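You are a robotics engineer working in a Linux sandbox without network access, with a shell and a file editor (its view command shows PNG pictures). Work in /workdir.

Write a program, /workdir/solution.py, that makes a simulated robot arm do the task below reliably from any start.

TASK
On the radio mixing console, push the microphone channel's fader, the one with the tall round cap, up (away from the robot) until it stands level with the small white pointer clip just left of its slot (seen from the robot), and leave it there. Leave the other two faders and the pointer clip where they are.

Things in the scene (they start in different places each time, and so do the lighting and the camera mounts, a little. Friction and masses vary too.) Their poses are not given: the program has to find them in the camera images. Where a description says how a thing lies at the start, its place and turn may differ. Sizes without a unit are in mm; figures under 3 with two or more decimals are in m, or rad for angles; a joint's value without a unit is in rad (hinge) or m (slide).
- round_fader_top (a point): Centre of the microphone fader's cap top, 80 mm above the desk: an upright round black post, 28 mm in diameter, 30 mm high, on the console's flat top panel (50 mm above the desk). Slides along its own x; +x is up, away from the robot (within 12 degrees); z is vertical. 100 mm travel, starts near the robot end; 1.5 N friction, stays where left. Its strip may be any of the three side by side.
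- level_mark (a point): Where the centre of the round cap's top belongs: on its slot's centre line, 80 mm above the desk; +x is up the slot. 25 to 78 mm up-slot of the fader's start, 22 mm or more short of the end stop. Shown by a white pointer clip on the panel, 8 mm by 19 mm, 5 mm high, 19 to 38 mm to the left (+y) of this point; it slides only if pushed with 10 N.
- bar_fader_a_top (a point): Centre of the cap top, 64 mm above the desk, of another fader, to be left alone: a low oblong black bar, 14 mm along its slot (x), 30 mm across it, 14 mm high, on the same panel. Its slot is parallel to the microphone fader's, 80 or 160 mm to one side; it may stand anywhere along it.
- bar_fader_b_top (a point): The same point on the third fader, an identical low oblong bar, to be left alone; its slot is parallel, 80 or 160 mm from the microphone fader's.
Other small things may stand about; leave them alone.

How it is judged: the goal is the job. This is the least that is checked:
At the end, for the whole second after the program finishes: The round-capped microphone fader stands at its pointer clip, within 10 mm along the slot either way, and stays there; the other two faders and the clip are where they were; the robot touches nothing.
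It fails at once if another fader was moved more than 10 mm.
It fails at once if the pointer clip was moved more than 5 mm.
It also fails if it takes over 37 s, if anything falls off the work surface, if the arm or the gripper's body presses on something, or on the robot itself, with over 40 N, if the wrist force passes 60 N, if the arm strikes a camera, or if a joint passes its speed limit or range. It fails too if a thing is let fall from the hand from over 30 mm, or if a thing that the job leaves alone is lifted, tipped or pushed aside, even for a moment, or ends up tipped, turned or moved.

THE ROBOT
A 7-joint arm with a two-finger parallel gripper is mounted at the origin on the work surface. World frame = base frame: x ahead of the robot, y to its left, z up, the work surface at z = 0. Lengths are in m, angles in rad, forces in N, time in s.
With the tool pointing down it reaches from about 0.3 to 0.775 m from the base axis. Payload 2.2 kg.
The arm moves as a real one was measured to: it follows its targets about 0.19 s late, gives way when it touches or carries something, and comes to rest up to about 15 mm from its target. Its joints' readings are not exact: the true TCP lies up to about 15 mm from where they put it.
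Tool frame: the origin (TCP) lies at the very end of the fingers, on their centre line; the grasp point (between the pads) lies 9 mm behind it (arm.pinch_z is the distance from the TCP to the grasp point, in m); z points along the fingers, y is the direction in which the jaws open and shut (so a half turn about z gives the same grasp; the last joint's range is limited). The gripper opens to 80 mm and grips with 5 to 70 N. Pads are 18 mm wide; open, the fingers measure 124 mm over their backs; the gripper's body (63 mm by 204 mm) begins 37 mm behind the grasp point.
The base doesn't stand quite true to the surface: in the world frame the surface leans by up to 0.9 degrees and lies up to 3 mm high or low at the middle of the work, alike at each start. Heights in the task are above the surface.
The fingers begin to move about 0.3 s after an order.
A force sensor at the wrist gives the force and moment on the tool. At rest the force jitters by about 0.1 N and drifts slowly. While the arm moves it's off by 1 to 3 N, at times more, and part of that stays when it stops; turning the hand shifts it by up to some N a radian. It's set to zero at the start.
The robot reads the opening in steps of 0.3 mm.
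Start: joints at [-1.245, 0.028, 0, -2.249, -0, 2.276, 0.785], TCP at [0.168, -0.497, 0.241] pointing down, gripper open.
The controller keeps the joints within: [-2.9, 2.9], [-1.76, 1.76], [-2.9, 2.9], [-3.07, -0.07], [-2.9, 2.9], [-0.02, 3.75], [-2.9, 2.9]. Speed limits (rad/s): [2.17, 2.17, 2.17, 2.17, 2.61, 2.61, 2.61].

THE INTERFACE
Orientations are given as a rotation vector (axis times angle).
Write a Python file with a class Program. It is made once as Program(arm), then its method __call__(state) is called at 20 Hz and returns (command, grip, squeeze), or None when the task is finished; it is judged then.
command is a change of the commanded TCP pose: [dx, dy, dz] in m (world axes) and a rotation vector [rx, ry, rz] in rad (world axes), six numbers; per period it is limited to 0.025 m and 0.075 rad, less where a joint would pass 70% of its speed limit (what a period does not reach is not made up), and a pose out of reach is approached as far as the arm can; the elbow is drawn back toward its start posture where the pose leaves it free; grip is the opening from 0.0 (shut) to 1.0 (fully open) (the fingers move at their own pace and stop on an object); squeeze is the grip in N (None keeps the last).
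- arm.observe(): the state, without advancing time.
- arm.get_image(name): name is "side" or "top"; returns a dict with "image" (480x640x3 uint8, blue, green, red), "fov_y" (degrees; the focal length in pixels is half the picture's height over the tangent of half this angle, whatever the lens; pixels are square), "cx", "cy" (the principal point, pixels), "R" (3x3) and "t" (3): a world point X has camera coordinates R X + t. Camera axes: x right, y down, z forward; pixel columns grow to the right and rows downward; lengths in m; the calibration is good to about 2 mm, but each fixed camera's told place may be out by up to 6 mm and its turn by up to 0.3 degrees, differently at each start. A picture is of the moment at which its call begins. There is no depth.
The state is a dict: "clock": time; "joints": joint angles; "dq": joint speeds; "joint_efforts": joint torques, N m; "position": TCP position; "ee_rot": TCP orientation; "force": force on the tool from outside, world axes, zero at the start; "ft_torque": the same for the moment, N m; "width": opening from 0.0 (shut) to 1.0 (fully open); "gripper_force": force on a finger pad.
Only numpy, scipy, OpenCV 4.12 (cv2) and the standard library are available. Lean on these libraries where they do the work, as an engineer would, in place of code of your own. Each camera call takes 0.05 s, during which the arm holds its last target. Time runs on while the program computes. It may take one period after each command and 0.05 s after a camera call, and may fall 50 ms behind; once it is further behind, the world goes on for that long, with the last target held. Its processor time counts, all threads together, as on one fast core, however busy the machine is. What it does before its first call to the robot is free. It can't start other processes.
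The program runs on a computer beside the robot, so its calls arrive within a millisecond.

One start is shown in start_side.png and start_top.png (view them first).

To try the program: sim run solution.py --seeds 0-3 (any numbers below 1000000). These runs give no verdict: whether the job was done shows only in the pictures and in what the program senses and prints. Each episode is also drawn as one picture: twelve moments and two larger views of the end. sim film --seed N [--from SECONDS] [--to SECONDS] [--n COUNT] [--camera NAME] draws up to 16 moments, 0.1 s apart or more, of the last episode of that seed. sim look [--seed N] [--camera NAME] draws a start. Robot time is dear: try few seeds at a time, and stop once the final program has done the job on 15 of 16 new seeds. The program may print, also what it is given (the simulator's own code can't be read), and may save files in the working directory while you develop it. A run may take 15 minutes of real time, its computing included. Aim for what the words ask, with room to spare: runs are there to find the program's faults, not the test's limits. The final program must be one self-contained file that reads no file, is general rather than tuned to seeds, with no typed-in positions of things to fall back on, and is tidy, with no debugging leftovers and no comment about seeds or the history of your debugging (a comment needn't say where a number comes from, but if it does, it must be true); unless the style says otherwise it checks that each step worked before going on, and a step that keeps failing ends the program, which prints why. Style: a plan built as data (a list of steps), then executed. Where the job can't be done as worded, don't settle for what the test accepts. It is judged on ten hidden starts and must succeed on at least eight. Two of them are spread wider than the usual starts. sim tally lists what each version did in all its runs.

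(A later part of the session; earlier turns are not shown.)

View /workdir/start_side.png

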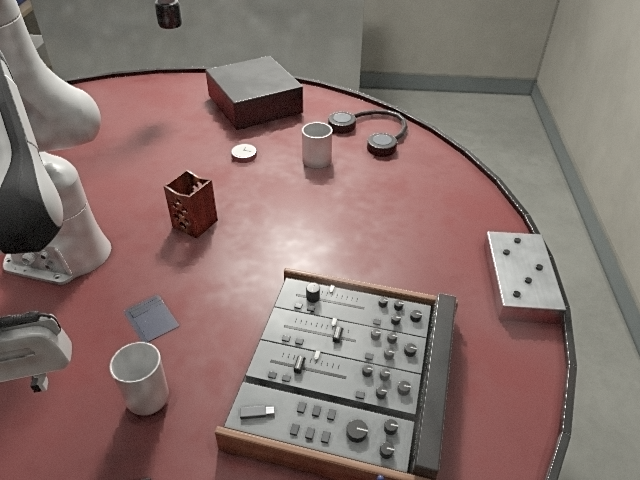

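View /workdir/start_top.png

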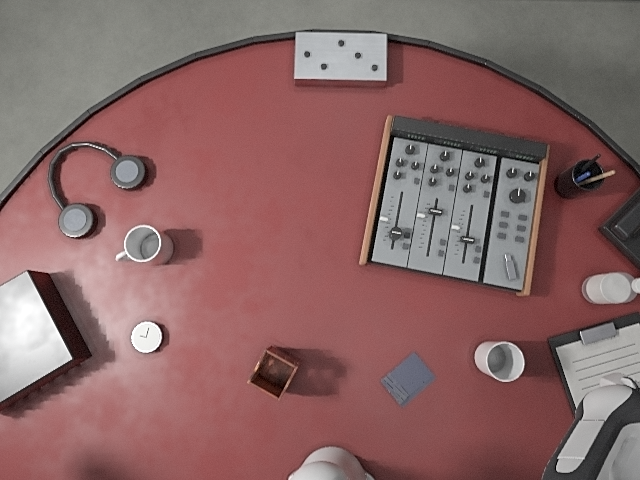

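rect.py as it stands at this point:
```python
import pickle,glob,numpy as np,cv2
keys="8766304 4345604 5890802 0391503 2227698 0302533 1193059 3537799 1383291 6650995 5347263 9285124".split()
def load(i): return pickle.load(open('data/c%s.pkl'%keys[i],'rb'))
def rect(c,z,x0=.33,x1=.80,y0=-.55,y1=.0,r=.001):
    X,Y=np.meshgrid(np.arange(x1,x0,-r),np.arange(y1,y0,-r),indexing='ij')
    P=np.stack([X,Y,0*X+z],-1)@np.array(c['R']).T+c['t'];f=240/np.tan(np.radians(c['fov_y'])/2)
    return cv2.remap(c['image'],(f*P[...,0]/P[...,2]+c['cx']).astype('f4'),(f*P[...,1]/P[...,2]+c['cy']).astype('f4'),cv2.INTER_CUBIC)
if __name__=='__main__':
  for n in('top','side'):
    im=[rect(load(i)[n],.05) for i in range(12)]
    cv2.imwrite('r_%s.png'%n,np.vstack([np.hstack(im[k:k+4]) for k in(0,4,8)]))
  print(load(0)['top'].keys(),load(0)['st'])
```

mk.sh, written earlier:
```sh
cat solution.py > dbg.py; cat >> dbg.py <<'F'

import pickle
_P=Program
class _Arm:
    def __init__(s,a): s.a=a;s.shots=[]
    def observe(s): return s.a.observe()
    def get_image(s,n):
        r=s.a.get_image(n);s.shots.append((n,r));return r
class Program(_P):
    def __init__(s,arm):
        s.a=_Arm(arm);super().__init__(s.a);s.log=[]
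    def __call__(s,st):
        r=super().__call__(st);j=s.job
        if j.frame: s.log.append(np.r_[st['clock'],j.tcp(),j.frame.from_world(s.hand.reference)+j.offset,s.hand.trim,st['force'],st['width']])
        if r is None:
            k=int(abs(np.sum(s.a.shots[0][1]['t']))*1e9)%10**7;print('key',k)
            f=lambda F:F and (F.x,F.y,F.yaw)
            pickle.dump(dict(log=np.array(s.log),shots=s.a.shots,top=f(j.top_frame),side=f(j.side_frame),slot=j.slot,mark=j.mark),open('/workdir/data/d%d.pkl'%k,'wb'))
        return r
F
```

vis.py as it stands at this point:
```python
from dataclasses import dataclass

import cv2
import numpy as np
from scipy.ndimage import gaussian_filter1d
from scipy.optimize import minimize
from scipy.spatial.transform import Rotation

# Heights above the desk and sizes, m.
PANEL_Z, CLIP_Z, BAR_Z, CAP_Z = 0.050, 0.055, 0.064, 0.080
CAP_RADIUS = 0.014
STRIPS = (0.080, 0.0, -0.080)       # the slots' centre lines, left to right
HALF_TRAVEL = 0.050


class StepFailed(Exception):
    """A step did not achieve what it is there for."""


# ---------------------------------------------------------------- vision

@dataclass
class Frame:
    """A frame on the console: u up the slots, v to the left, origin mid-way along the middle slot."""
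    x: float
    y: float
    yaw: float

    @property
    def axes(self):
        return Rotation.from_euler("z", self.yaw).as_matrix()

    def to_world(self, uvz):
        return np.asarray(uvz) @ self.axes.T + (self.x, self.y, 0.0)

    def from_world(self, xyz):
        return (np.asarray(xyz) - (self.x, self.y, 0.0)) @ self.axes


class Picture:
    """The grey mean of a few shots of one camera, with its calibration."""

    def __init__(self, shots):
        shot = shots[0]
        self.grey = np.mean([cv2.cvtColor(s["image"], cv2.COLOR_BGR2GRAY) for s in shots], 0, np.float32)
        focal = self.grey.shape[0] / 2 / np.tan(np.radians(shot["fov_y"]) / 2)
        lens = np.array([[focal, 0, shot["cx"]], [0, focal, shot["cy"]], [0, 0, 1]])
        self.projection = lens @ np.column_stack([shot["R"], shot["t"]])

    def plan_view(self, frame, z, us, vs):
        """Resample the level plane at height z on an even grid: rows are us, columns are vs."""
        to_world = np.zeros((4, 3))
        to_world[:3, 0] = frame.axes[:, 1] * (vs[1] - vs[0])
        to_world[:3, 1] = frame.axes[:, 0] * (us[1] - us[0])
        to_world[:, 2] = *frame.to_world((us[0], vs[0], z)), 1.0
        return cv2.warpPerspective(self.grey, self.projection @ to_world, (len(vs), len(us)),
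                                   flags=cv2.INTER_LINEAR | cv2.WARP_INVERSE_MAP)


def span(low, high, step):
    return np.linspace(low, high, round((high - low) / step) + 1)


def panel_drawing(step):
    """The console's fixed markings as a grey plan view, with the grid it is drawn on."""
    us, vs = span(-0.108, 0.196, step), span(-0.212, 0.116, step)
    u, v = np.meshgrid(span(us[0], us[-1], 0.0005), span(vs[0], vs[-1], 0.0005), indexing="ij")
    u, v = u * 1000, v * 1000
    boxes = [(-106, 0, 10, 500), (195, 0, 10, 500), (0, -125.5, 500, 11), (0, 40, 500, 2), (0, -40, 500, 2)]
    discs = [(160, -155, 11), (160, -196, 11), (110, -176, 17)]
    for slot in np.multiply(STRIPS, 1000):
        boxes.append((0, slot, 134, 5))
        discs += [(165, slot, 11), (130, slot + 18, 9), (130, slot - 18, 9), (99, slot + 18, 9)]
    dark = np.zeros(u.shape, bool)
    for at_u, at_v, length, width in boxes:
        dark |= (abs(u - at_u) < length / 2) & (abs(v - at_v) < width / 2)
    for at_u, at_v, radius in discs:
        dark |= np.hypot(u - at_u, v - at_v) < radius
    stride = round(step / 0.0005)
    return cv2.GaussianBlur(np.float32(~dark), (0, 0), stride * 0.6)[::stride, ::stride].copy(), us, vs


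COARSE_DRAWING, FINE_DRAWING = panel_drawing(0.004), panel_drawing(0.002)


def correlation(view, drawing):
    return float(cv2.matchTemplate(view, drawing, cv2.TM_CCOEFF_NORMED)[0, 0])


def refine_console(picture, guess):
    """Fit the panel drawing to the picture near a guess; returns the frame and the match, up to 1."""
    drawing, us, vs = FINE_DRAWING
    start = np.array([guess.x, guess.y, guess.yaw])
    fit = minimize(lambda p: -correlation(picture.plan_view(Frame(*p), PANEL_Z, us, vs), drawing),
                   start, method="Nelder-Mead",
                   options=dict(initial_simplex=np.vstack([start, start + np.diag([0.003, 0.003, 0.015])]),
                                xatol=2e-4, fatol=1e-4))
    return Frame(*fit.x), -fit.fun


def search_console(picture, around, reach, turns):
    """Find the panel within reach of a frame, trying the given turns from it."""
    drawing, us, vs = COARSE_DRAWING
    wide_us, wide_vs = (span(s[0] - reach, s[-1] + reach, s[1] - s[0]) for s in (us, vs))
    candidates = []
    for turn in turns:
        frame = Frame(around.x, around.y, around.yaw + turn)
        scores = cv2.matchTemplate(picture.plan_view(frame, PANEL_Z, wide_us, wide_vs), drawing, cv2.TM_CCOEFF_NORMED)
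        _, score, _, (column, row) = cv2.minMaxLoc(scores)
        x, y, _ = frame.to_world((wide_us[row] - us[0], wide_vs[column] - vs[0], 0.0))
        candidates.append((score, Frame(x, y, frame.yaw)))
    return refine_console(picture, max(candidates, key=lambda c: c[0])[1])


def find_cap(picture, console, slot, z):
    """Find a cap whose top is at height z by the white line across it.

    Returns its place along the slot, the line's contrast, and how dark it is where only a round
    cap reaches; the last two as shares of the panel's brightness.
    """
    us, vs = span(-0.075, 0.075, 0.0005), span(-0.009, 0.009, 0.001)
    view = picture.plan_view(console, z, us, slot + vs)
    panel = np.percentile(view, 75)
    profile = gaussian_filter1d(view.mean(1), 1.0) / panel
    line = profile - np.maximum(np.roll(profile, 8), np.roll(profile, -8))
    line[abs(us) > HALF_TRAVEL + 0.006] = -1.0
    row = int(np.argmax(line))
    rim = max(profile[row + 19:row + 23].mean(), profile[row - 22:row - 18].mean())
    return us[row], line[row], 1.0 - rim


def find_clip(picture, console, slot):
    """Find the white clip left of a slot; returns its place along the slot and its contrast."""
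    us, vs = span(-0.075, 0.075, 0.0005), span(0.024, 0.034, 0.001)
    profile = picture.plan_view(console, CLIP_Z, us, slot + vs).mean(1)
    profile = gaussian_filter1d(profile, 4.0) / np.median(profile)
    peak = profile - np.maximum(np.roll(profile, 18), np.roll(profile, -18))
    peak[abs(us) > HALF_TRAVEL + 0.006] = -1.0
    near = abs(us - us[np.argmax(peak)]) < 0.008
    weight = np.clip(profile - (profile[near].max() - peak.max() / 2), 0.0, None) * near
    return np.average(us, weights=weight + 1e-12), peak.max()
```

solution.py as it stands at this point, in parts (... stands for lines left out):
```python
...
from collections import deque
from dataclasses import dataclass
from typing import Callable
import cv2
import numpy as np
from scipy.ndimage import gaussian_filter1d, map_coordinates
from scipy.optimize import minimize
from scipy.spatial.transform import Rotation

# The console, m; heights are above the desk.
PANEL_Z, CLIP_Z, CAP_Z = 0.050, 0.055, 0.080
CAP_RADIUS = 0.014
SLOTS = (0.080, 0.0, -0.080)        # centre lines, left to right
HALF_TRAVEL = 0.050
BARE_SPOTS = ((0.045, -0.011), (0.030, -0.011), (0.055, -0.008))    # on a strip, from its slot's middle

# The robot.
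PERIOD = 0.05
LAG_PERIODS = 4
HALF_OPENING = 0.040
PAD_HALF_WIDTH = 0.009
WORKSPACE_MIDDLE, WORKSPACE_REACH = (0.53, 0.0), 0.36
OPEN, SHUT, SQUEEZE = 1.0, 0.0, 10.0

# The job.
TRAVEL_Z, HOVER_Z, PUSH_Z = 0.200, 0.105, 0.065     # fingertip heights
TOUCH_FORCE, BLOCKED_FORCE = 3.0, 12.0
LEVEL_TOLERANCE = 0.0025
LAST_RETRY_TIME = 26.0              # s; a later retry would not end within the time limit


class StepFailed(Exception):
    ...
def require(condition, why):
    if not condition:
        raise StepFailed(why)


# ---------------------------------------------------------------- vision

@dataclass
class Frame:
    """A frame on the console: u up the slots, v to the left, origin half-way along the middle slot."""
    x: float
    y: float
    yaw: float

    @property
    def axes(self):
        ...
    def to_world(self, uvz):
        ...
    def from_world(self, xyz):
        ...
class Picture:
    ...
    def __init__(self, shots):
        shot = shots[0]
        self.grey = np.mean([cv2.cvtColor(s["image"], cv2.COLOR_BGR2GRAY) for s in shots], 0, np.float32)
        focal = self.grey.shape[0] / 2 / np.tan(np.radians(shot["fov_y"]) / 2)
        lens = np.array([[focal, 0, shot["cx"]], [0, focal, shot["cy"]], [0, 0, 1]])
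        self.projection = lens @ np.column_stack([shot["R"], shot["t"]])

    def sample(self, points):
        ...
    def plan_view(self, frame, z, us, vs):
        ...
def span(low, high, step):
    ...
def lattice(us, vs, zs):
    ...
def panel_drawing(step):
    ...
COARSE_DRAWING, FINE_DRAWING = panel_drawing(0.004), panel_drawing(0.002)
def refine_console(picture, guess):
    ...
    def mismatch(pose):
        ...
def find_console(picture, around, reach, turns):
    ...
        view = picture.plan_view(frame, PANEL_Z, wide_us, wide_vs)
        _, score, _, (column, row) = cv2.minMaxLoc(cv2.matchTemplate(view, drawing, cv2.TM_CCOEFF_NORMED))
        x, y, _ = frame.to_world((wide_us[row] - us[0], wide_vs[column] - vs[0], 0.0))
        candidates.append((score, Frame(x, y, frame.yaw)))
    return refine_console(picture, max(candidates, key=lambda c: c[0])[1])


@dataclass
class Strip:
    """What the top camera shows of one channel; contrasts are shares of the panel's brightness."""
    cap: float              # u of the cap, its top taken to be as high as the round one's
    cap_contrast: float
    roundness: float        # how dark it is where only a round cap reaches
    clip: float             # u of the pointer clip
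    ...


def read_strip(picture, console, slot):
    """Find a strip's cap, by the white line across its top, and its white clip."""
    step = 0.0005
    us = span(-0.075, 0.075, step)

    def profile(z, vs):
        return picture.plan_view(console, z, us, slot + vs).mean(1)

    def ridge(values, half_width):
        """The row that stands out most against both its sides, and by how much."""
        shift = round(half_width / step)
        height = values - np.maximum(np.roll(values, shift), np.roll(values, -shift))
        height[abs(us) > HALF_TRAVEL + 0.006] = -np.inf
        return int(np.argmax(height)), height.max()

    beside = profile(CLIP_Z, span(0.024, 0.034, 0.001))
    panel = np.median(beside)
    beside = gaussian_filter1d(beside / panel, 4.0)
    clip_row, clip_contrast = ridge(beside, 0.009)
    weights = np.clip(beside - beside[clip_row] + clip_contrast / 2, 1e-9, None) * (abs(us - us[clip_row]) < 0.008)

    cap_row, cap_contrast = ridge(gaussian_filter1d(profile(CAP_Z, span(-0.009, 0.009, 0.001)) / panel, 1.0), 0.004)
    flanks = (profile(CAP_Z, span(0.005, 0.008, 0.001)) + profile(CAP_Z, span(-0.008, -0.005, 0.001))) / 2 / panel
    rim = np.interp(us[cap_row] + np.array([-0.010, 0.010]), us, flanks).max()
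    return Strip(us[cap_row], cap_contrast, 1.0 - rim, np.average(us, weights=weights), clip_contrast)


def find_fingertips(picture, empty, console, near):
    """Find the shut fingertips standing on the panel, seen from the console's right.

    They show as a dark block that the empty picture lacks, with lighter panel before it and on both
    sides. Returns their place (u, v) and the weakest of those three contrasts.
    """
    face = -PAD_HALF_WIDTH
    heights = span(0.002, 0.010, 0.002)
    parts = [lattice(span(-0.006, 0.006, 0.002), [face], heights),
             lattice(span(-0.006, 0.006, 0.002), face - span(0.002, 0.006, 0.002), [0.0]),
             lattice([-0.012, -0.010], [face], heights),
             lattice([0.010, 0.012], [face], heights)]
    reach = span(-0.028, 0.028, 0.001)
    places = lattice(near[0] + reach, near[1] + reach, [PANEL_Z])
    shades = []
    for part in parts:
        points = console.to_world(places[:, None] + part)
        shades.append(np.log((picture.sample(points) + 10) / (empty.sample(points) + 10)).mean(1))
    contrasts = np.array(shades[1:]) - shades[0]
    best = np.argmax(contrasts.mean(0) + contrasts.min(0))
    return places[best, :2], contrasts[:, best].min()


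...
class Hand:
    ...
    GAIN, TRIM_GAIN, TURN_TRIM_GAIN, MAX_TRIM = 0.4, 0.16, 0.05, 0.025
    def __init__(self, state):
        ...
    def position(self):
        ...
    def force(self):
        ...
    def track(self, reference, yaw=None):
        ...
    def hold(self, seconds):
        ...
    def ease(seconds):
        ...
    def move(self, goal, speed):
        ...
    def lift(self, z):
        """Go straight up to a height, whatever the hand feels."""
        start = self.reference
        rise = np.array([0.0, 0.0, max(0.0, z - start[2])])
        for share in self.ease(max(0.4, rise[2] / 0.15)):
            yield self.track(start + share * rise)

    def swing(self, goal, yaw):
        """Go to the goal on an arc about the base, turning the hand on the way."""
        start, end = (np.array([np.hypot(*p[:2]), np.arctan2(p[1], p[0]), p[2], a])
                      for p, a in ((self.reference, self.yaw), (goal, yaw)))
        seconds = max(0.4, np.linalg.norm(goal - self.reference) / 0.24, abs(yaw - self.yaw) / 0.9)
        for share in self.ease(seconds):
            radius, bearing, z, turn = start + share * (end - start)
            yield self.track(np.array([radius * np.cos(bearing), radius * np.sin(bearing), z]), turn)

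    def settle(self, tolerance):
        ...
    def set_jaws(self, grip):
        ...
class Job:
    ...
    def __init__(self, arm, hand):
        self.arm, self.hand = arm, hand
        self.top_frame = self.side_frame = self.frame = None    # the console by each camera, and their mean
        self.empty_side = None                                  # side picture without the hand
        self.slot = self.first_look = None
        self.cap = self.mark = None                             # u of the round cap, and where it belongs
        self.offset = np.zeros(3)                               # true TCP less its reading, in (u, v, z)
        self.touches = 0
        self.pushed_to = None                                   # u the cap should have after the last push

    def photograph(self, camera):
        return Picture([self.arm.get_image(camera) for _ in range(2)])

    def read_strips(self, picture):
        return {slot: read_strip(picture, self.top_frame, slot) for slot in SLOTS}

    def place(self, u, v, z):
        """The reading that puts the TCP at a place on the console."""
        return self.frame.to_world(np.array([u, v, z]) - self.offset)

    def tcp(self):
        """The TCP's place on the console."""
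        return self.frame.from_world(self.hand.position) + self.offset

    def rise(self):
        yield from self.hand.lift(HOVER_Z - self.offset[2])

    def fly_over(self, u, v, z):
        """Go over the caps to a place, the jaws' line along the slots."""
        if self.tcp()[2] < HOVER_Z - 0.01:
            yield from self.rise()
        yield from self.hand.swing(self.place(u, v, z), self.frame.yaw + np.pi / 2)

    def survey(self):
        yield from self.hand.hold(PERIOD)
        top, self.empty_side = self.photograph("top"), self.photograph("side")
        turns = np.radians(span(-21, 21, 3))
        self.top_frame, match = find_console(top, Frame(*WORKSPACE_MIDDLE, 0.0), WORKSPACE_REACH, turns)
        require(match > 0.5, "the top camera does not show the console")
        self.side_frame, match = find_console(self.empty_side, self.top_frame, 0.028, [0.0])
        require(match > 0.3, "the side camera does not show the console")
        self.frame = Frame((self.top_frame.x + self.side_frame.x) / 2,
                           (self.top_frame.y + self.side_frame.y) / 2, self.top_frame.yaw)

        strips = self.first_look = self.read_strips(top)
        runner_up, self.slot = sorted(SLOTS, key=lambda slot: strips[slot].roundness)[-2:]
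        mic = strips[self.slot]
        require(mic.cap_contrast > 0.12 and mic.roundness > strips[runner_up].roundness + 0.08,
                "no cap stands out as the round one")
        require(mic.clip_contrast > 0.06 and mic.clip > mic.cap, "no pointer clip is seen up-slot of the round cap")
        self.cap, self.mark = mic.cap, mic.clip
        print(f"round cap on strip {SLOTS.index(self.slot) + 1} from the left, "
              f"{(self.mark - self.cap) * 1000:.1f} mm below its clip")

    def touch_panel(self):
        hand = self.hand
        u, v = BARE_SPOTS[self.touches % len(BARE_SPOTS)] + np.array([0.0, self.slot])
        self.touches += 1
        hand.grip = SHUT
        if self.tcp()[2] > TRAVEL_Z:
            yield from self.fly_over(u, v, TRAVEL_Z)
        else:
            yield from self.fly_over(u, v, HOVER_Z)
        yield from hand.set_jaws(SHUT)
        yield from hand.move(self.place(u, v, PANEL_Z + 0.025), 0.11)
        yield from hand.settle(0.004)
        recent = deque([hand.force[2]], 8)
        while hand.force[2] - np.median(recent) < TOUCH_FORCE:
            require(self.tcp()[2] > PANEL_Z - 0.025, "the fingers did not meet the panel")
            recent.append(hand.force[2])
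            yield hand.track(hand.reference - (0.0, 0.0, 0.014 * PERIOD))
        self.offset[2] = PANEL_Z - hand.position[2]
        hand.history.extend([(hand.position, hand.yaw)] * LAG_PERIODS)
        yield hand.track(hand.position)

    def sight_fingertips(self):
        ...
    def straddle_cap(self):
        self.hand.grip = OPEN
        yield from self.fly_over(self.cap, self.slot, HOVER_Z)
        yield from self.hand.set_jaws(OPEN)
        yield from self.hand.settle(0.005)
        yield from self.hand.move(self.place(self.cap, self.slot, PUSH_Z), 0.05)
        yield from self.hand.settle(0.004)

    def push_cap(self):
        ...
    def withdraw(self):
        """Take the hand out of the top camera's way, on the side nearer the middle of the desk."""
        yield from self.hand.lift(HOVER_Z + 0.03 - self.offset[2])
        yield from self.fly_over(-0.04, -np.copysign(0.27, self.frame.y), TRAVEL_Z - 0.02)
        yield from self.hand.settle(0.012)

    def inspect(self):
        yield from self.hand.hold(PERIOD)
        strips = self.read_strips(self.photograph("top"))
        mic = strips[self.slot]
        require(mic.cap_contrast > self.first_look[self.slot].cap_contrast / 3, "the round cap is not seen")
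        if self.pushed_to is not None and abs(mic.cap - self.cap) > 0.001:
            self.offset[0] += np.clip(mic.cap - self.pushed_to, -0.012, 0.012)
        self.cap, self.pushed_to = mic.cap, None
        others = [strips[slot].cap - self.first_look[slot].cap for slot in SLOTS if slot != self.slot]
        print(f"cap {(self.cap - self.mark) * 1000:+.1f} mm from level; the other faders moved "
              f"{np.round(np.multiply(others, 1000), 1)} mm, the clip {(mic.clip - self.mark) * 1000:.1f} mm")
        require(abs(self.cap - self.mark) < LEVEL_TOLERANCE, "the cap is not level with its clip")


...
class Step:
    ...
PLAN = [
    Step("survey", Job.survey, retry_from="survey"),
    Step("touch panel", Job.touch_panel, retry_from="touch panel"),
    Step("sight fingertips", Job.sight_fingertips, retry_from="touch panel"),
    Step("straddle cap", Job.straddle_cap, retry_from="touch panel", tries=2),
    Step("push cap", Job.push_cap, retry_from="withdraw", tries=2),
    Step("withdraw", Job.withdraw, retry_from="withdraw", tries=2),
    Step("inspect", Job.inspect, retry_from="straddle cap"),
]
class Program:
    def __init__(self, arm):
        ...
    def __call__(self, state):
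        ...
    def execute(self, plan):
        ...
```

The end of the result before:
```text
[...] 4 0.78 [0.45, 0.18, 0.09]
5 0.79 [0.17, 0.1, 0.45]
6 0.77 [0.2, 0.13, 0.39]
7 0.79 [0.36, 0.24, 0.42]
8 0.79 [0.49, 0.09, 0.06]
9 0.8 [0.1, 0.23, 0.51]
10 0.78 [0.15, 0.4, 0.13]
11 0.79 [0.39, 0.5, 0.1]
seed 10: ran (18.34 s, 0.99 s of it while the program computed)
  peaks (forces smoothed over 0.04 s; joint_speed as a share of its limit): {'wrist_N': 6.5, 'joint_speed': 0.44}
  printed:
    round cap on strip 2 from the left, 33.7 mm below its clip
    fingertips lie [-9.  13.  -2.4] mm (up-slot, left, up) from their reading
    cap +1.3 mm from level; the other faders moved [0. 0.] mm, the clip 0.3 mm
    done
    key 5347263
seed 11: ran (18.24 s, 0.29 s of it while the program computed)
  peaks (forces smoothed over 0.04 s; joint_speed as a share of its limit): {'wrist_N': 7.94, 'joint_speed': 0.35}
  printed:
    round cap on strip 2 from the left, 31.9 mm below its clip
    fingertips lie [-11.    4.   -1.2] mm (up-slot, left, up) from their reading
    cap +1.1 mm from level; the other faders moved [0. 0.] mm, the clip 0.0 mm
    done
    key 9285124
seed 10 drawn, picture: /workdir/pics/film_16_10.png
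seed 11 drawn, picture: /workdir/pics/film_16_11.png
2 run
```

```bash
cd /workdir; python3 - <<'E'
s=open('solution.py').read()
a=s.index("    cap_row, cap_contrast = ridge(");b=s.index("    return Strip(")
s=s[:a]+'''    across = picture.plan_view(console, CAP_Z, us, slot + span(-0.008, 0.008, 0.001)) / panel
    cap_row, cap_contrast = ridge(gaussian_filter1d(across.mean(1), 1.0), 0.004)
    # Just clear of a bar's edges the panel shows beside the slot; a round cap still covers it there.
    rim = np.interp(us[cap_row] + np.array([-0.0095, 0.0095]), us, np.percentile(across, 65, axis=1)).max()
'''+s[b:]
s=s.replace('''
    def profile(z, vs):
        return picture.plan_view(console, z, us, slot + vs).mean(1)
''','').replace("beside = profile(CLIP_Z, span(0.024, 0.034, 0.001))","beside = picture.plan_view(console, CLIP_Z, us, slot + span(0.024, 0.034, 0.001)).mean(1)")
open('solution.py','w').write(s)
E
cat > t3.py <<'E'
from solution import *
import pickle,sys,glob
np.set_printoptions(suppress=True,linewidth=200,precision=1)
rows=[]
for k in sys.argv[1:]:
    d=pickle.load(open('data/d%s.pkl'%k,'rb'));S=[r for n,r in d['shots'] if n=='side'];T=[r for n,r in d['shots'] if n=='top']
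    e,p=Picture(S[:2]),Picture(S[2:4]);c=Frame(*d['side']);t=Frame(*d['top'])
    uv,con=find_fingertips(p,e,c,(.045,d['slot']-.011))
    P=lambda x:(lambda q:q[:2]/q[2])(p.projection@np.r_[c.to_world(x),1])
    x,y=P((*uv,.05)).astype(int)-(50,40)
    im=cv2.resize(S[2]['image'][y:y+80,x:x+80],None,fx=4,fy=4,interpolation=cv2.INTER_CUBIC)
    for a in(-.008,.008):cv2.circle(im,tuple(((P((uv[0]+a,uv[1]-.009,.05))-(x,y)+.5)*4).astype(int)),2,(0,0,255),-1)
    v=cv2.cvtColor(Picture(T[-2:]).plan_view(t,.065,span(-.08,.0795,.0005),span(-.125,.135,.0005)).astype('u1')[::-1,::-1],8)
    cv2.putText(im,k,(5,15),0,.5,(0,255,255));rows.append(np.hstack([im,v]))
    L=d['log'];lo=L[(L[:,3]<.08)&(L[:,13]>.9)]
    print(k,'contrast %.2f'%con,'low phase: zmin %.1f |v|max %.1f'%(lo[:,3].min()*1e3,abs(lo[:,2]-d['slot']).max()*1e3),'dF',np.ptp(lo[:,10:13],axis=0))
if len(rows)%2:rows.append(rows[0]*0)
cv2.imwrite('z.png',np.vstack([np.hstack(rows[i:i+2]) for i in range(0,len(rows),2)]))
E
cat > t4.py <<'E'
from solution import *
from rect import load
for i in range(12):
    d=load(i);p=Picture([d['top']]);c,s=find_console(p,Frame(.53,0,0),.36,np.radians(span(-21,21,3)))
    print(i,round(s,2),[round(float(read_strip(p,c,v).roundness),2) for v in SLOTS])
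E
python3 t4.py; python3 t3.py 5347263 9285124; python3 -c "
import pickle,numpy as np
np.set_printoptions(suppress=True,linewidth=200,precision=1)
L=pickle.load(open('data/d9285124.pkl','rb'))['log']
for l in L[L[:,0]>4][::3]:print('%.2f'%l[0],l[1:4]*1e3,(l[4:7]-l[1:4])*1e3,l[7:10]*1e3,l[10:])"
```

View /workdir/z.png

View /workdir/pics/film_16_11.png

```text
0 0.8 [0.09, 0.52, 0.13]
1 0.74 [0.07, 0.45, 0.1]
2 0.8 [0.1, 0.55, 0.09]
3 0.79 [0.08, 0.11, 0.52]
4 0.78 [0.51, 0.08, 0.09]
5 0.79 [0.07, 0.12, 0.54]
6 0.77 [0.12, 0.14, 0.44]
7 0.79 [0.08, 0.07, 0.54]
8 0.79 [0.49, 0.11, 0.09]
9 0.8 [0.1, 0.11, 0.53]
10 0.78 [0.11, 0.46, 0.1]
11 0.79 [0.16, 0.53, 0.12]
5347263 contrast 0.28 low phase: zmin 59.0 |v|max 1.4 dF [2.8 1.3 3. ]
9285124 contrast 0.31 low phase: zmin 59.0 |v|max 3.7 dF [2.6 3.2 3.2]
4.04 [ 45.3 -14.4 165.4] [ -0.3   3.4 -40.6] [-1.   1.1 -9.8] [0.6 0.5 0.7 0. ]
4.19 [ 43.9 -12.8 136.6] [  1.1   1.8 -35.2] [ -0.5   2.2 -12.1] [-0.4  0.5 -0.6  0. ]
4.34 [ 42.5 -11.7 107.6] [  2.5   0.7 -23.5] [  0.5   2.4 -12.3] [ 0.6  0.7 -0.5  0. ]
4.49 [ 40.7 -12.2  84. ] [ 4.3  1.2 -8.4] [  2.4   2.6 -10.4] [ 0.2  0.4 -0.6  0. ]
4.64 [ 41.9 -12.   71.1] [3.1 1.  3.9] [ 4.2  2.8 -7.5] [ 0.   0.6 -0.3  0. ]
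4.79 [ 45.7 -10.7  68.9] [-0.7 -0.3  6.1] [ 4.5  2.8 -4.6] [0.5 0.9 0.1 0. ]
4.94 [48.6 -9.5 70.5] [-3.6 -1.5  4.5] [ 3.1  2.5 -2.2] [0.7 0.6 0.2 0. ]
5.09 [48.7 -9.5 70.3] [-3.7 -1.5  4.7] [ 1.2  2.2 -0. ] [-0.2  0.7  0.   0. ]
5.24 [49.  -9.6 70.7] [-4.  -1.4  4.3] [-0.7  1.9  2.2] [ 0.4  0.4 -0.1  0. ]
5.39 [49.5 -9.  72.5] [-4.5 -2.   2.5] [-3.   1.4  3.7] [0.2 1.  0.2 0. ]
5.54 [48.4 -9.1 74.1] [-3.4 -1.9  0.9] [-5.   0.8  4.4] [0.4 0.8 0.2 0. ]
5.69 [ 46.2 -10.   74.7] [-1.2 -1.  -1.8] [-6.   0.4  4.6] [ 0.4  0.2 -0.1  0. ]
5.84 [ 44.6 -11.   74.4] [ 0.4 -0.  -3.6] [-6.1  0.2  4.4] [0.4 0.2 0.1 0. ]
5.99 [ 43.9 -11.6  73.7] [ 1.1  0.6 -5. ] [-5.6  0.4  3.6] [0.6 0.3 0.2 0. ]
6.14 [ 43.4 -12.   73.2] [ 1.6  1.  -6.6] [-4.8  0.7  2.1] [0.4 0.5 0.3 0. ]
6.29 [ 43.1 -12.2  72.3] [ 1.9  1.2 -7.8] [-3.9  1.  -0.2] [0.1 0.4 0.5 0. ]
6.44 [ 43.1 -11.9  69.3] [ 1.9  0.9 -6.9] [-2.9  1.3 -2.4] [0.2 0.5 0.4 0. ]
6.59 [ 42.5 -12.   64.5] [ 2.5  1.  -4.2] [-1.7  1.6 -3.5] [0.3 0.9 0.2 0. ]
6.74 [ 42.  -12.3  60.5] [ 3.   1.3 -2.3] [-0.3  1.9 -3.5] [0.3 0.8 0.  0. ]
6.89 [ 42.1 -12.4  58.4] [ 2.9  1.4 -2.3] [ 1.2  2.2 -3.2] [0.3 0.7 0.1 0. ]
7.04 [ 43.3 -11.8  57.6] [ 1.7  0.8 -3.6] [ 2.3  2.5 -3.4] [0.4 0.9 0.2 0. ]
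7.19 [ 44.5 -11.1  56. ] [ 0.5  0.1 -4.1] [ 2.8  2.6 -4. ] [-0.1  0.7  0.3  0. ]
7.34 [ 44.7 -10.9  53.1] [ 0.3 -0.1 -3.3] [ 2.9  2.6 -4.4] [ 0.3  0.7 -0.   0. ]
7.49 [ 45.  -10.8  50.2] [-0.3 -0.2 -0.2] [ 2.9  2.5 -4.5] [0.1 0.4 1.4 0. ]
7.74 [34.  -6.8 50.1] [-0.3 -0.2 16.9] [ 2.8  2.5 -4.5] [-2.8 -0.5  6.5  0. ]
7.89 [35.1 -6.2 51.4] [-1.4 -0.8 45.6] [ 2.4  2.3 -3.2] [-0.3  0.4 -1.1  0. ]
8.04 [39.9 -5.  65.3] [-8.6 -1.5 39.7] [0.  1.9 5.6] [ 0.3  0.3 -1.5  0.1]
8.19 [42.9 -4.9 94.7] [-41.2   2.5  10.3] [-4.1  1.8 13.9] [1.1 0.  0.3 0.3]
8.34 [ 31.5  -1.6 116.6] [-59.1   1.5 -11.6] [-11.   2.  11.] [ 2.3 -0.2  2.2  0.4]
8.49 [ -8.2   2.2 114.1] [-21.8  -2.2  -9.1] [-18.8   2.3   5.5] [0.6 0.5 0.4 0.6]
8.64 [-41.7   2.3 104.2] [11.7 -2.3  0.8] [-17.6   0.7   4.5] [-1.3  1.3 -0.3  0.8]
8.79 [-47.7  -1.4 102.8] [17.7  1.4  2.2] [-9.2 -0.8  5.7] [-0.7  0.6  0.   1. ]
8.94 [-38.1  -3.4 107.5] [ 8.1  3.4 -2.5] [-3.4 -0.5  5.3] [ 0.1 -0.1  0.4  1. ]
9.09 [-30.9  -3.  111.5] [ 0.9  3.  -6.5] [-1.9  0.8  2.7] [0.5 0.4 0.6 1. ]
9.24 [-31.   -2.6 110.5] [ 1.   2.6 -5.5] [-1.3  2.  -0.3] [0.2 0.2 0.6 1. ]
9.39 [-32.9  -2.1 107. ] [ 2.9  2.1 -3.6] [-0.   2.9 -1.8] [ 0.1  0.8 -0.   1. ]
9.54 [-32.5  -1.2 104.8] [ 2.5  1.2 -8.7] [ 1.4  3.4 -2.1] [ 0.1  0.6 -0.   1. ]
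9.69 [-30.9  -0.5 102. ] [  0.9   0.5 -17. ] [ 2.2  3.6 -2.9] [0.2 0.6 0.7 1. ]
9.84 [-30.1  -0.2  94.2] [  0.1   0.2 -20.4] [ 2.3  3.7 -5.2] [0.1 0.4 0.7 1. ]
9.99 [-30.8  -0.2  81. ] [  0.8   0.2 -14.5] [ 2.6  3.8 -7.4] [0.2 0.8 0.1 1. ]
10.14 [-31.5  -0.3  67.4] [ 1.5  0.3 -2.4] [ 3.3  3.8 -7.7] [0.5 0.7 0.2 1. ]
10.29 [-30.7  -0.   59.7] [0.7 0.  5.3] [ 3.8  3.8 -5.8] [ 0.6  0.3 -0.2  1. ]
10.44 [-28.2   1.   59.7] [-1.8 -1.   5.3] [ 3.3  3.5 -3.1] [0.5 0.9 0.1 1. ]
10.59 [-26.9   1.9  60.5] [-3.1 -1.9  4.5] [ 1.8  3.  -0.8] [0.3 0.5 0.2 1. ]
10.74 [-26.8   2.   60.6] [-3.2 -2.   4.4] [0.2 2.4 1.3] [ 0.5  0.7 -0.2  1. ]
10.89 [-26.2   2.2  61.7] [-3.8 -2.2  3.3] [-1.7  1.7  3.1] [0.1 0.3 0.  1. ]
11.04 [-25.8   2.2  63.3] [-4.2 -2.2  1.7] [-3.9  1.   4.2] [0.6 0.4 0.6 1. ]
11.19 [-27.4   1.3  64.2] [-1.8 -1.3  0.8] [-5.5  0.5  4.7] [0.3 0.7 0.  1. ]
11.34 [-29.1   0.4  64.7] [ 2.9 -0.4  0.3] [-6.2  0.3  4.9] [0.3 0.4 0.3 1. ]
11.49 [-28.8  -0.2  65.2] [ 7.8  0.2 -0.2] [-5.9  0.2  4.8] [0.4 0.4 0.2 1. ]
11.64 [-27.5  -1.5  65.5] [12.5  1.5 -0.5] [-4.2  0.4  4.7] [ 0.3  0.4 -0.   1. ]
11.79 [-22.   -1.4  68.2] [13.   1.4 -3.2] [-1.6  0.7  3.7] [0.6 0.2 0.2 1. ]
11.94 [-14.2  -0.1  71.2] [11.2  0.1 -6.2] [0.2 0.6 1.1] [0.3 0.8 0.5 1. ]
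12.09 [-7.1  0.8 70.5] [10.1 -0.8 -5.5] [ 1.3  0.1 -1.8] [0.4 0.7 0.7 1. ]
12.24 [-1.9  1.  67.1] [10.9 -1.  -2.1] [ 2.4 -0.5 -3.3] [-1.4  0.7  1.8  1. ]
12.39 [ 3.5  1.1 65.2] [11.2 -1.1 -0.2] [ 3.9 -1.4 -3.6] [-1.4  0.6  1.7  1. ]
12.54 [10.9  1.  65.1] [ 8.1 -1.  -0.1] [ 5.  -2.1 -3.7] [-1.5  1.2  1.5  1. ]
12.69 [17.8  0.9 65. ] [ 3.7 -0.9 -0. ] [ 5.3 -2.6 -3.7] [-1.2  1.1  1.   1. ]
12.84 [22.4  0.9 65. ] [ 0.3 -0.9  0. ] [ 4.7 -3.  -3.7] [-1.1  1.7  1.6  1. ]
12.99 [24.2  0.8 64.9] [-0.8 -0.8  0.1] [ 3.7 -3.2 -3.7] [-0.9  1.7  1.2  1. ]
13.14 [24.2  0.6 64.5] [-0.1 -0.6  0.5] [ 3.  -3.4 -3.5] [-0.8  1.8  0.9  1. ]
13.29 [24.3  0.3 64.2] [ 0.6 -0.3  0.8] [ 2.7 -3.5 -3.1] [-1.   2.2  1.2  1. ]
13.44 [24.4  0.3 64.1] [ 1.3 -0.3  0.9] [ 2.7 -3.6 -2.7] [-1.1  2.1  0.3  1. ]
13.59 [24.9  0.3 64.1] [ 1.5 -0.3  0.9] [ 2.9 -3.8 -2.3] [-1.4  2.4  0.3  1. ]
13.74 [25.8  0.2 64.1] [ 1.4 -0.2  0.9] [ 3.1 -4.  -1.9] [-1.   2.  -0.3  1. ]
13.89 [26.7  0.2 64.1] [ 1.2 -0.2  0.9] [ 3.2 -4.1 -1.4] [-1.   2.4 -0.3  1. ]
14.04 [27.6 -0.1 64.2] [-1.5  0.1  0.8] [ 3.2 -4.1 -1. ] [-1.   2.4 -0.5  1. ]
14.19 [28.  -0.3 64.3] [-11.    0.3   0.7] [ 3.3 -3.9 -0.7] [-0.9  2.  -0.3  1. ]
14.34 [27.6 -0.5 64. ] [-19.6   0.5   1. ] [ 1.2 -3.3 -0.3] [0.5 0.8 0.3 1. ]
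14.49 [22.1 -2.6 61.1] [-16.3   2.6   3.9] [-3.8 -1.5  1. ] [ 0.6 -0.2  0.2  1. ]
14.64 [11.6 -3.6 59.1] [-5.7  3.6  5.9] [-7.4  0.9  3.7] [0.4 0.7 0.  1. ]
14.79 [ 5.1 -1.5 62.2] [ 0.8  1.5 20.3] [-7.6  2.1  5.7] [0.1 0.7 0.3 1. ]
14.94 [ 6.2  0.8 70.5] [-0.4 -0.8 47. ] [-7.3  2.   6.3] [ 0.4  0.7 -0.1  1. ]
15.09 [ 8.8  1.7 91.7] [-2.9 -1.7 43.3] [-8.5  1.5 11.5] [ 0.2  1.  -1.   1. ]
15.24 [  9.7   1.7 126.2] [ -2.1 -14.2  10.6] [-10.4   1.   17. ] [0.1 1.1 0.  1. ]
15.39 [  8.9  -1.  152.1] [  1.8 -46.5  -9.9] [-12.2  -0.1  12.3] [0.1 2.3 1.5 1. ]
15.54 [  5.8 -22.9 153.5] [  4.6 -75.3  -3.5] [-12.2  -4.6   4.5] [0.2 2.9 0.4 1. ]
15.69 [  6.8 -72.8 145. ] [ -4.  -81.8  14. ] [-10.5  -9.4   3. ] [ 0.7  1.4 -0.6  1. ]
15.84 [  11.6 -137.   146.7] [-22.8 -69.   21.2] [-11.5 -10.    6.8] [0.5 0.1 0.6 1. ]
15.99 [   6.1 -196.8  159.2] [-32.9 -47.6  15.7] [-16.1  -6.6  10.4] [ 1.7 -1.1 -0.3  1. ]
16.14 [ -14.6 -240.9  174.1] [-23.1 -25.    5. ] [-19.9  -2.1  10.9] [ 0.3 -1.2  0.4  1. ]
16.29 [ -37.2 -265.3  183.8] [-2.8 -4.7 -3.8] [-19.9   0.6   8.8] [-0.  -0.7  1.2  1. ]
16.44 [ -50.2 -272.2  186.3] [10.2  2.2 -6.3] [-16.    1.2   5.8] [-1.   0.4  0.5  1. ]
16.59 [ -52.3 -270.9  185.4] [12.3  0.9 -5.4] [-10.1   0.8   3.1] [ 0.   0.3 -0.1  1. ]
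16.74 [ -51.4 -268.2  184.1] [11.4 -1.8 -4.1] [-4.6 -0.7  0.9] [-0.1  0.8  0.2  1. ]
```

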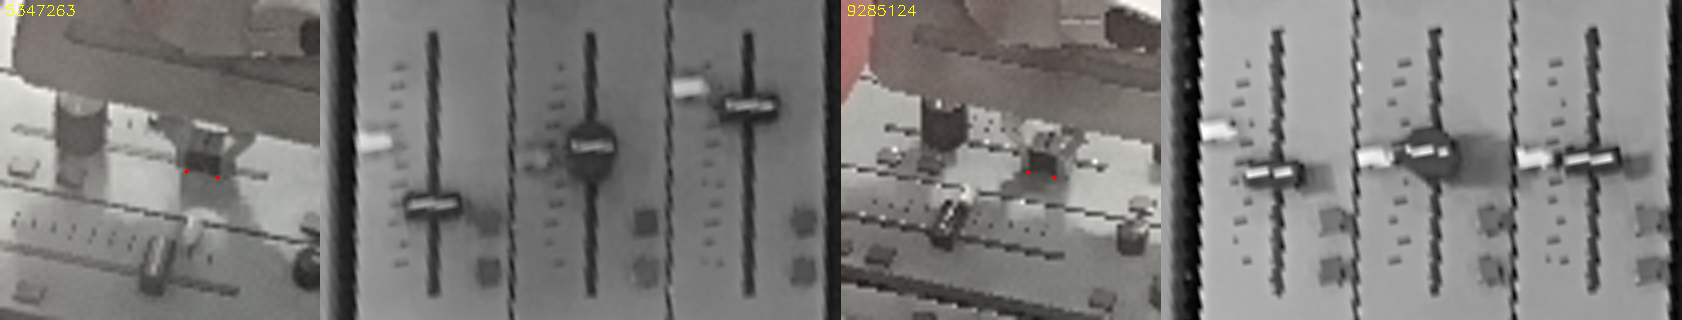

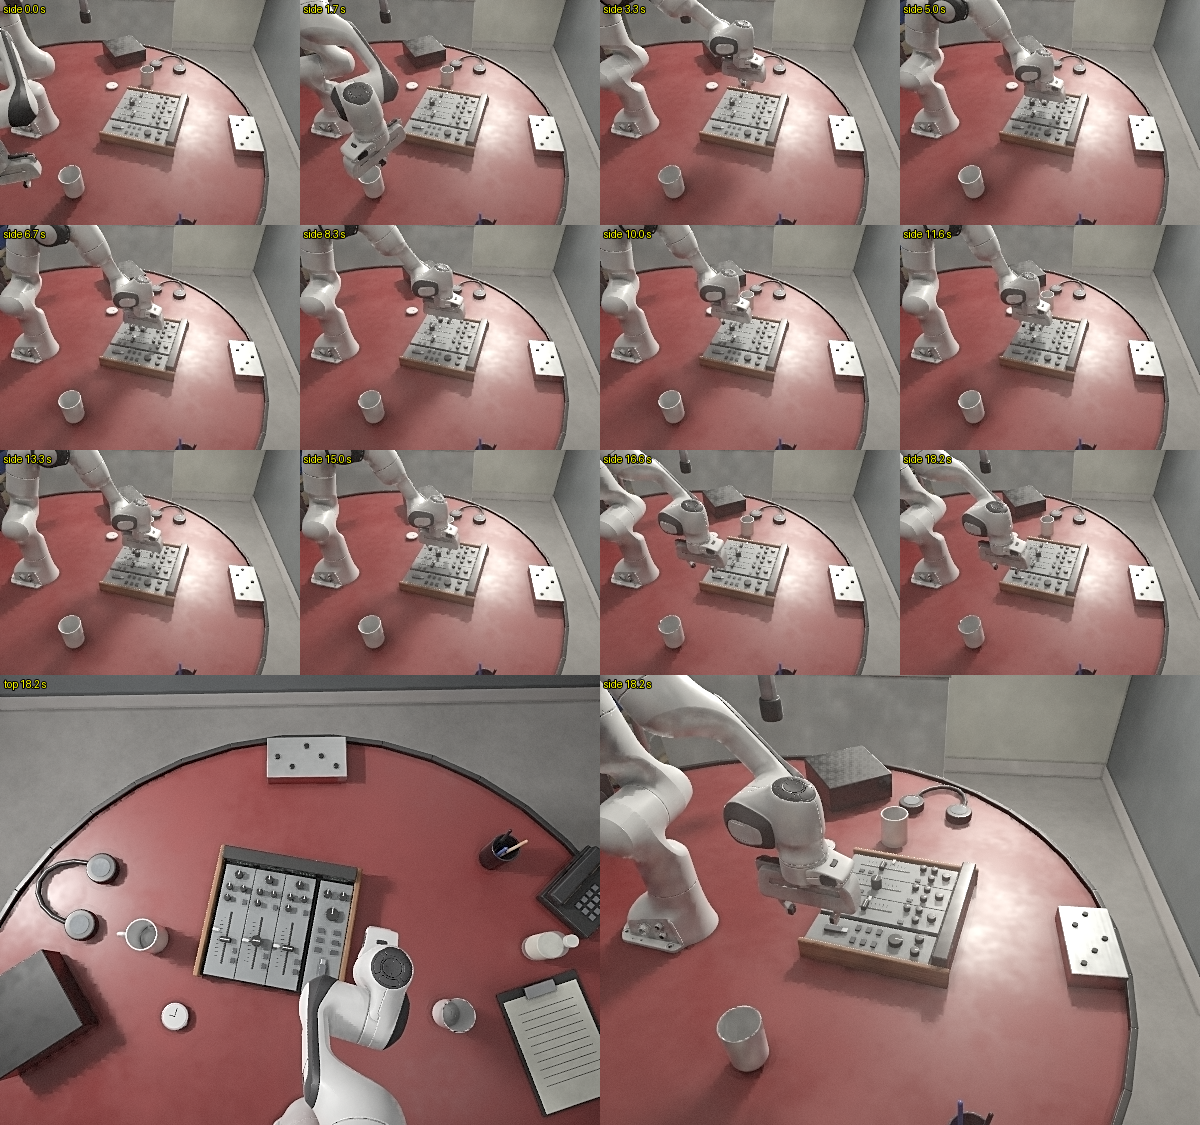

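```bash
cd /workdir; cp solution.py old.py; python3 - <<'E'
s=open('solution.py').read()
a=s.index("@dataclass\nclass Strip:");b=s.index("def find_fingertips")
s=s[:a]+'''def round_outline(u, v):
    return np.hypot(u, v) < CAP_RADIUS


def bar_outline(u, v):
    return (abs(u) < 0.007) & (abs(v) < 0.015)


def find_cap(picture, console, slot, outline, z):
    """Slide a drawing of a cap with its top at height z along a slot; returns its u and the match."""
    step, half_length = 0.0005, 0.022
    places = span(-HALF_TRAVEL - 0.004, HALF_TRAVEL + 0.004, step)
    vs = span(-0.018, 0.018, step)
    view = picture.plan_view(console, z, span(places[0] - half_length, places[-1] + half_length, step), slot + vs)
    view = np.minimum(view, np.percentile(view, 80))        # no whiter than the panel

    sight = console.from_world(picture.eye) - (0.0, slot, z)
    foot = sight[:2] * (z - PANEL_Z) / sight[2]             # where the cap's foot shows, from its top
    u, v = np.meshgrid(span(-half_length, half_length, step), vs, indexing="ij")
    drawing = np.ones(u.shape, np.float32)
    drawing[abs(v - foot[1]) < 0.0025] = 0.3                # slot
    for share in np.linspace(0, 1, 5):
        drawing[outline(u - share * foot[0], v - share * foot[1])] = 0.3    # wall
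    drawing[outline(u, v)] = 0.45                           # top
    drawing[(abs(u) < 0.0012) & (abs(v) < 0.010)] = 0.8     # its white line, too thin to be sure to show
    scores = cv2.matchTemplate(view, cv2.GaussianBlur(drawing, (0, 0), 1.5), cv2.TM_CCOEFF_NORMED)[:, 0]
    return places[np.argmax(scores)], scores.max()


def find_clip(picture, console, slot):
    """Find the white clip left of a slot; returns its u and its contrast as a share of the panel's brightness."""
    us = span(-0.075, 0.075, 0.0005)
    shade = picture.plan_view(console, CLIP_Z, us, slot + span(0.024, 0.034, 0.001)).mean(1)
    shade = gaussian_filter1d(shade / np.median(shade), 4.0)
    contrast = shade - np.maximum(np.interp(us - 0.009, us, shade), np.interp(us + 0.009, us, shade))
    row = np.argmax(np.where(abs(us) < HALF_TRAVEL + 0.006, contrast, -np.inf))
    weights = np.clip(shade - shade[row] + contrast[row] / 2, 1e-9, None) * (abs(us - us[row]) < 0.008)
    return np.average(us, weights=weights), contrast[row]


'''+s[b:]
s=s.replace("PANEL_Z, CLIP_Z, CAP_Z = 0.050, 0.055, 0.080","PANEL_Z, CLIP_Z, BAR_Z, CAP_Z = 0.050, 0.055, 0.064, 0.080")
s=s.replace('''shot["t"]])
''','''shot["t"]])
        self.eye = -np.transpose(shot["R"]) @ shot["t"]
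''')
open('solution.py','w').write(s)
E
cat > t4.py <<'E'
from solution import *
import old,pickle,glob
from rect import load
P=[Picture([load(i)['top']]) for i in range(12)]+[Picture([r for n,r in pickle.load(open(f,'rb'))['shots'] if n=='top'][-2:]) for f in sorted(glob.glob('data/d*.pkl'))]
for i,p in enumerate(P):
    c,s=find_console(p,Frame(.53,0,0),.36,np.radians(span(-21,21,3)));ref={v:old.read_strip(p,c,v) for v in SLOTS};mic=max(SLOTS,key=lambda v:ref[v].roundness);o=''
    for k in range(2):
        for v in SLOTS:
            r,b=find_cap(p,c,v,round_outline,CAP_Z),find_cap(p,c,v,bar_outline,BAR_Z)
            o+=' %s%.2f/%.2f'%('*' if v==mic else ' ',r[1],b[1])
        o+=' d=%+.1f |'%((find_cap(p,c,mic,round_outline,CAP_Z)[0]-ref[mic].cap)*1e3)
        p.grey=cv2.morphologyEx(p.grey,cv2.MORPH_OPEN,np.ones((4,1)))
    print('%2d'%i,o)
A=[];B=[]
for i in range(12):
    c=load(i)['side'];g=cv2.GaussianBlur(cv2.cvtColor(c['image'],6),(0,0),6)[:62,110:230];_,_,l,_=cv2.minMaxLoc(g);p=Picture([c])
    d=np.linalg.solve(p.projection[:,:3],(l[0]+110,l[1],1));d/=np.linalg.norm(d);print(l,g.min(),[(p.eye+d*(y-p.eye[1])/d[1]).round(3) for y in(.2,.5,.8)])
E
python3 t4.py
```

```text
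 0   0.60/0.83 *0.66/0.57  0.57/0.77 d=+0.5 |  0.67/0.90 *0.73/0.70  0.63/0.87 d=-2.0 |
 1   0.64/0.70 *0.76/0.55  0.63/0.69 d=-0.0 |  0.68/0.80 *0.81/0.65  0.69/0.81 d=-3.0 |
 2   0.61/0.84 *0.67/0.54  0.59/0.78 d=-0.0 |  0.66/0.90 *0.71/0.65  0.61/0.82 d=-2.5 |
 3   0.60/0.83  0.59/0.80 *0.56/0.55 d=-0.0 |  0.64/0.90  0.64/0.89 *0.65/0.60 d=-3.0 |
 4  *0.83/0.65  0.62/0.86  0.56/0.82 d=+0.5 | *0.82/0.71  0.70/0.88  0.62/0.88 d=-0.5 |
 5   0.65/0.75  0.61/0.73 *0.72/0.56 d=-0.0 |  0.68/0.84  0.65/0.82 *0.75/0.66 d=-2.0 |
 6   0.64/0.72  0.63/0.77 *0.64/0.58 d=+1.0 |  0.73/0.85  0.70/0.86 *0.72/0.69 d=-0.0 |
 7   0.62/0.86  0.58/0.82 *0.75/0.64 d=+0.5 |  0.72/0.88  0.67/0.88 *0.79/0.75 d=-1.0 |
 8  *0.79/0.63  0.60/0.80  0.63/0.83 d=+0.5 | *0.84/0.75  0.64/0.87  0.67/0.90 d=-1.5 |
 9   0.67/0.78  0.63/0.73 *0.61/0.54 d=-0.5 |  0.72/0.89  0.69/0.85 *0.68/0.65 d=-3.0 |
10   0.60/0.79 *0.71/0.59  0.62/0.82 d=+0.5 |  0.63/0.83 *0.73/0.68  0.66/0.88 d=-1.5 |
11   0.72/0.84 *0.78/0.58  0.65/0.79 d=-0.0 |  0.74/0.89 *0.85/0.72  0.70/0.87 d=-2.0 |
12   0.66/0.82 *0.81/0.59  0.67/0.81 d=-0.5 |  0.67/0.84 *0.85/0.70  0.74/0.92 d=-2.5 |
13   0.69/0.81 *0.79/0.60  0.62/0.75 d=-0.5 |  0.74/0.86 *0.84/0.71  0.65/0.83 d=-3.0 |
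(48, 22) 41 [array([0.23 , 0.2  , 0.458]), array([0.122, 0.5  , 0.348]), array([0.015, 0.8  , 0.238])]
(39, 30) 61 [array([0.228, 0.2  , 0.459]), array([0.119, 0.5  , 0.343]), array([0.009, 0.8  , 0.228])]
(41, 15) 38 [array([0.236, 0.2  , 0.468]), array([0.13 , 0.5  , 0.348]), array([0.023, 0.8  , 0.228])]
(50, 23) 41 [array([0.228, 0.2  , 0.453]), array([0.124, 0.5  , 0.339]), array([0.019, 0.8  , 0.224])]
(71, 26) 53 [array([0.23 , 0.2  , 0.462]), array([0.119, 0.5  , 0.346]), array([0.009, 0.8  , 0.23 ])]
(41, 36) 54 [array([0.22 , 0.2  , 0.466]), array([0.114, 0.5  , 0.351]), array([0.007, 0.8  , 0.236])]
(67, 27) 47 [array([0.238, 0.2  , 0.461]), array([0.132, 0.5  , 0.347]), array([0.026, 0.8  , 0.234])]
(47, 29) 39 [array([0.222, 0.2  , 0.463]), array([0.117, 0.5  , 0.349]), array([0.013, 0.8  , 0.235])]
(53, 32) 52 [array([0.234, 0.2  , 0.466]), array([0.123, 0.5  , 0.346]), array([0.012, 0.8  , 0.226])]
(49, 21) 54 [array([0.23 , 0.2  , 0.465]), array([0.116, 0.5  , 0.349]), array([0.003, 0.8  , 0.232])]
(55, 18) 43 [array([0.233, 0.2  , 0.476]), array([0.119, 0.5  , 0.358]), array([0.006, 0.8  , 0.24 ])]
(64, 28) 56 [array([0.228, 0.2  , 0.474]), array([0.118, 0.5  , 0.357]), array([0.009, 0.8  , 0.239])]
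```

```bash
cd /workdir; python3 - <<'E'
s=open('solution.py').read()
def R(a,b):
    global s
    assert s.count(a)==1,a
    s=s.replace(a,b)
R("def find_clip(",'''def roundness(picture, console, slot):
    """How dark it is on both sides of a strip's cap where a round cap reaches and a bar does not, 0 to 1."""
    cap, _ = find_cap(picture, console, slot, round_outline, CAP_Z)
    us = span(-0.075, 0.075, 0.0005)
    shade = np.percentile(picture.plan_view(console, CAP_Z, us, slot + span(-0.008, 0.008, 0.001)), 65, axis=1)
    return 1.0 - np.interp([cap - 0.0095, cap + 0.0095], us, shade).max() / np.median(shade)


def find_clip(''')
R("LAG_PERIODS = 4","LAG_PERIODS = 5")
R('''    def read_strips(self, picture):
        return {slot: read_strip(picture, self.top_frame, slot) for slot in SLOTS}
''','''    def find_round_cap(self, picture):
        cap, match = find_cap(picture, self.top_frame, self.slot, round_outline, CAP_Z)
        require(match > 0.35, "the round cap is not seen")
        return cap

    def find_bars(self, picture):
        return np.array([find_cap(picture, self.top_frame, slot, bar_outline, BAR_Z)[0]
                         for slot in SLOTS if slot != self.slot])
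''')
R("        self.slot = self.first_look = None\n","        self.slot = None                                        # v of the round cap's slot\n        self.bars = None                                        # u of the other two caps at the start\n")
a=s.index("        strips = self.first_look");b=s.index('        print(f"round cap on')
s=s[:a]+'''        (runner_up, _), (best, self.slot) = sorted((roundness(top, self.top_frame, v), v) for v in SLOTS)[-2:]
        require(best > runner_up + 0.08, "no cap stands out as the round one")
        self.cap, self.bars = self.find_round_cap(top), self.find_bars(top)
        self.mark, contrast = find_clip(top, self.top_frame, self.slot)
        require(contrast > 0.06 and self.mark > self.cap, "no pointer clip is seen up-slot of the round cap")
'''+s[b:]
a=s.index("        strips = self.read_strips(self.photo");b=s.index('        require(abs(self.cap - self.mark) <')
s=s[:a]+'''        top = self.photograph("top")
        cap = self.find_round_cap(top)
        if self.pushed_to is not None and abs(cap - self.cap) > 0.001:
            self.offset[0] += np.clip(cap - self.pushed_to, -0.012, 0.012)
        self.cap, self.pushed_to = cap, None
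        clip, _ = find_clip(top, self.top_frame, self.slot)
        print(f"cap {(cap - self.mark) * 1000:+.1f} mm from level; the other faders moved "
              f"{np.round((self.find_bars(top) - self.bars) * 1000, 1)} mm, "
              f"the clip {(clip - self.mark) * 1000:.1f} mm")
'''+s[b:]
R('''        for share in self.ease(max(0.4, rise[2] / 0.15)):
            yield self.track(start + share * rise)
''','''        for share in self.ease(max(0.4, rise[2] / 0.09)):
            yield self.track(start + share * rise)
        yield from self.hold(LAG_PERIODS * PERIOD)
''')
R('''    def rise(self):
        yield from self.hand.lift(HOVER_Z - self.offset[2])
''','''    def rise(self):
        if self.tcp()[2] < HOVER_Z - 0.01:
            yield from self.hand.lift(HOVER_Z - self.offset[2])
''')
R('''        if self.tcp()[2] < HOVER_Z - 0.01:
            yield from self.rise()
''','''        yield from self.rise()
        require(self.tcp()[2] > CAP_Z + 0.01, "the hand is not clear of the caps")
''')
R('''        if self.tcp()[2] > TRAVEL_Z:
            yield from self.fly_over(u, v, TRAVEL_Z)
        else:
            yield from self.fly_over(u, v, HOVER_Z)
''','''        yield from self.fly_over(u, v, np.clip(self.tcp()[2], HOVER_Z, TRAVEL_Z))
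''')
R("PANEL_Z + 0.025), 0.11)","PANEL_Z + 0.028), 0.09)")
R("seconds = max(0.4, np.linalg.norm(goal - self.reference) / 0.24","seconds = max(0.8, np.linalg.norm(goal - self.reference) / 0.22")
R("        yield from self.hand.lift(HOVER_Z + 0.03 - self.offset[2])\n","")
R("0.200, 0.105, 0.065","0.200, 0.115, 0.066")
R("TRAVEL_Z - 0.02)","TRAVEL_Z)")
R("PUSH_Z), 0.05)","PUSH_Z), 0.045)")
open('solution.py','w').write(s)
E
python3 -c "
from solution import *
from rect import load
for i in range(12):
    d=load(i);p=Picture([d['top']]);c,s=find_console(p,Frame(.53,0,0),.36,np.radians(span(-21,21,3)))
    print(i,[round(float(roundness(p,c,v)),2) for v in SLOTS])
"; sh mk.sh; sim run dbg.py --seeds 1,3,4,6
```

```text
0 [0.09, 0.52, 0.11]
1 [0.1, 0.45, 0.09]
2 [0.09, 0.55, 0.08]
3 [0.07, 0.09, 0.52]
4 [0.48, 0.07, 0.09]
5 [0.06, 0.11, 0.54]
6 [0.21, 0.28, 0.44]
7 [0.05, 0.06, 0.5]
8 [0.49, 0.1, 0.08]
9 [0.11, 0.12, 0.54]
10 [0.09, 0.46, 0.08]
11 [0.14, 0.53, 0.12]
seed 1: ran (18.35 s, 0.7 s of it while the program computed)
  peaks (forces smoothed over 0.04 s; joint_speed as a share of its limit): {'wrist_N': 4.84, 'joint_speed': 0.31}
  printed:
    round cap on strip 2 from the left, 40.2 mm below its clip
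    fingertips lie [-6.  10.  -3.1] mm (up-slot, left, up) from their reading
    cap -0.7 mm from level; the other faders moved [0. 0.] mm, the clip 0.0 mm
    done
    key 4345604
seed 3: ran (19.18 s, 0.33 s of it while the program computed)
  peaks (forces smoothed over 0.04 s; joint_speed as a share of its limit): {'wrist_N': 5.54, 'joint_speed': 0.32}
  printed:
    round cap on strip 3 from the left, 38.7 mm below its clip
    fingertips lie [ 0.   9.  -3.4] mm (up-slot, left, up) from their reading
    cap +0.3 mm from level; the other faders moved [0. 0.] mm, the clip -0.2 mm
    done
    key 391503
seed 4: ran (20.27 s, 0.92 s of it while the program computed)
  peaks (forces smoothed over 0.04 s; joint_speed as a share of its limit): {'wrist_N': 5.6, 'joint_speed': 0.24}
  printed:
    round cap on strip 1 from the left, 54.4 mm below its clip
    fingertips lie [-11.   6.  -2.] mm (up-slot, left, up) from their reading
    cap +1.1 mm from level; the other faders moved [ 0.  -0.5] mm, the clip -0.0 mm
    done
    key 2227698
seed 6: ran (18.07 s, 0.57 s of it while the program computed)
  peaks (forces smoothed over 0.04 s; joint_speed as a share of its limit): {'wrist_N': 7.18, 'joint_speed': 0.31}
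  printed:
    round cap on strip 3 from the left, 40.3 mm below its clip
    fingertips lie [-4.   9.  -2.1] mm (up-slot, left, up) from their reading
    cap +1.7 mm from level; the other faders moved [-0.5  0. ] mm, the clip 0.0 mm
    done
    key 1193059
seed 1 drawn, picture: /workdir/pics/film_20_1.png
seed 3 drawn, picture: /workdir/pics/film_20_3.png
seed 4 drawn, picture: /workdir/pics/film_20_4.png
seed 6 drawn, picture: /workdir/pics/film_20_6.png
4 run
```

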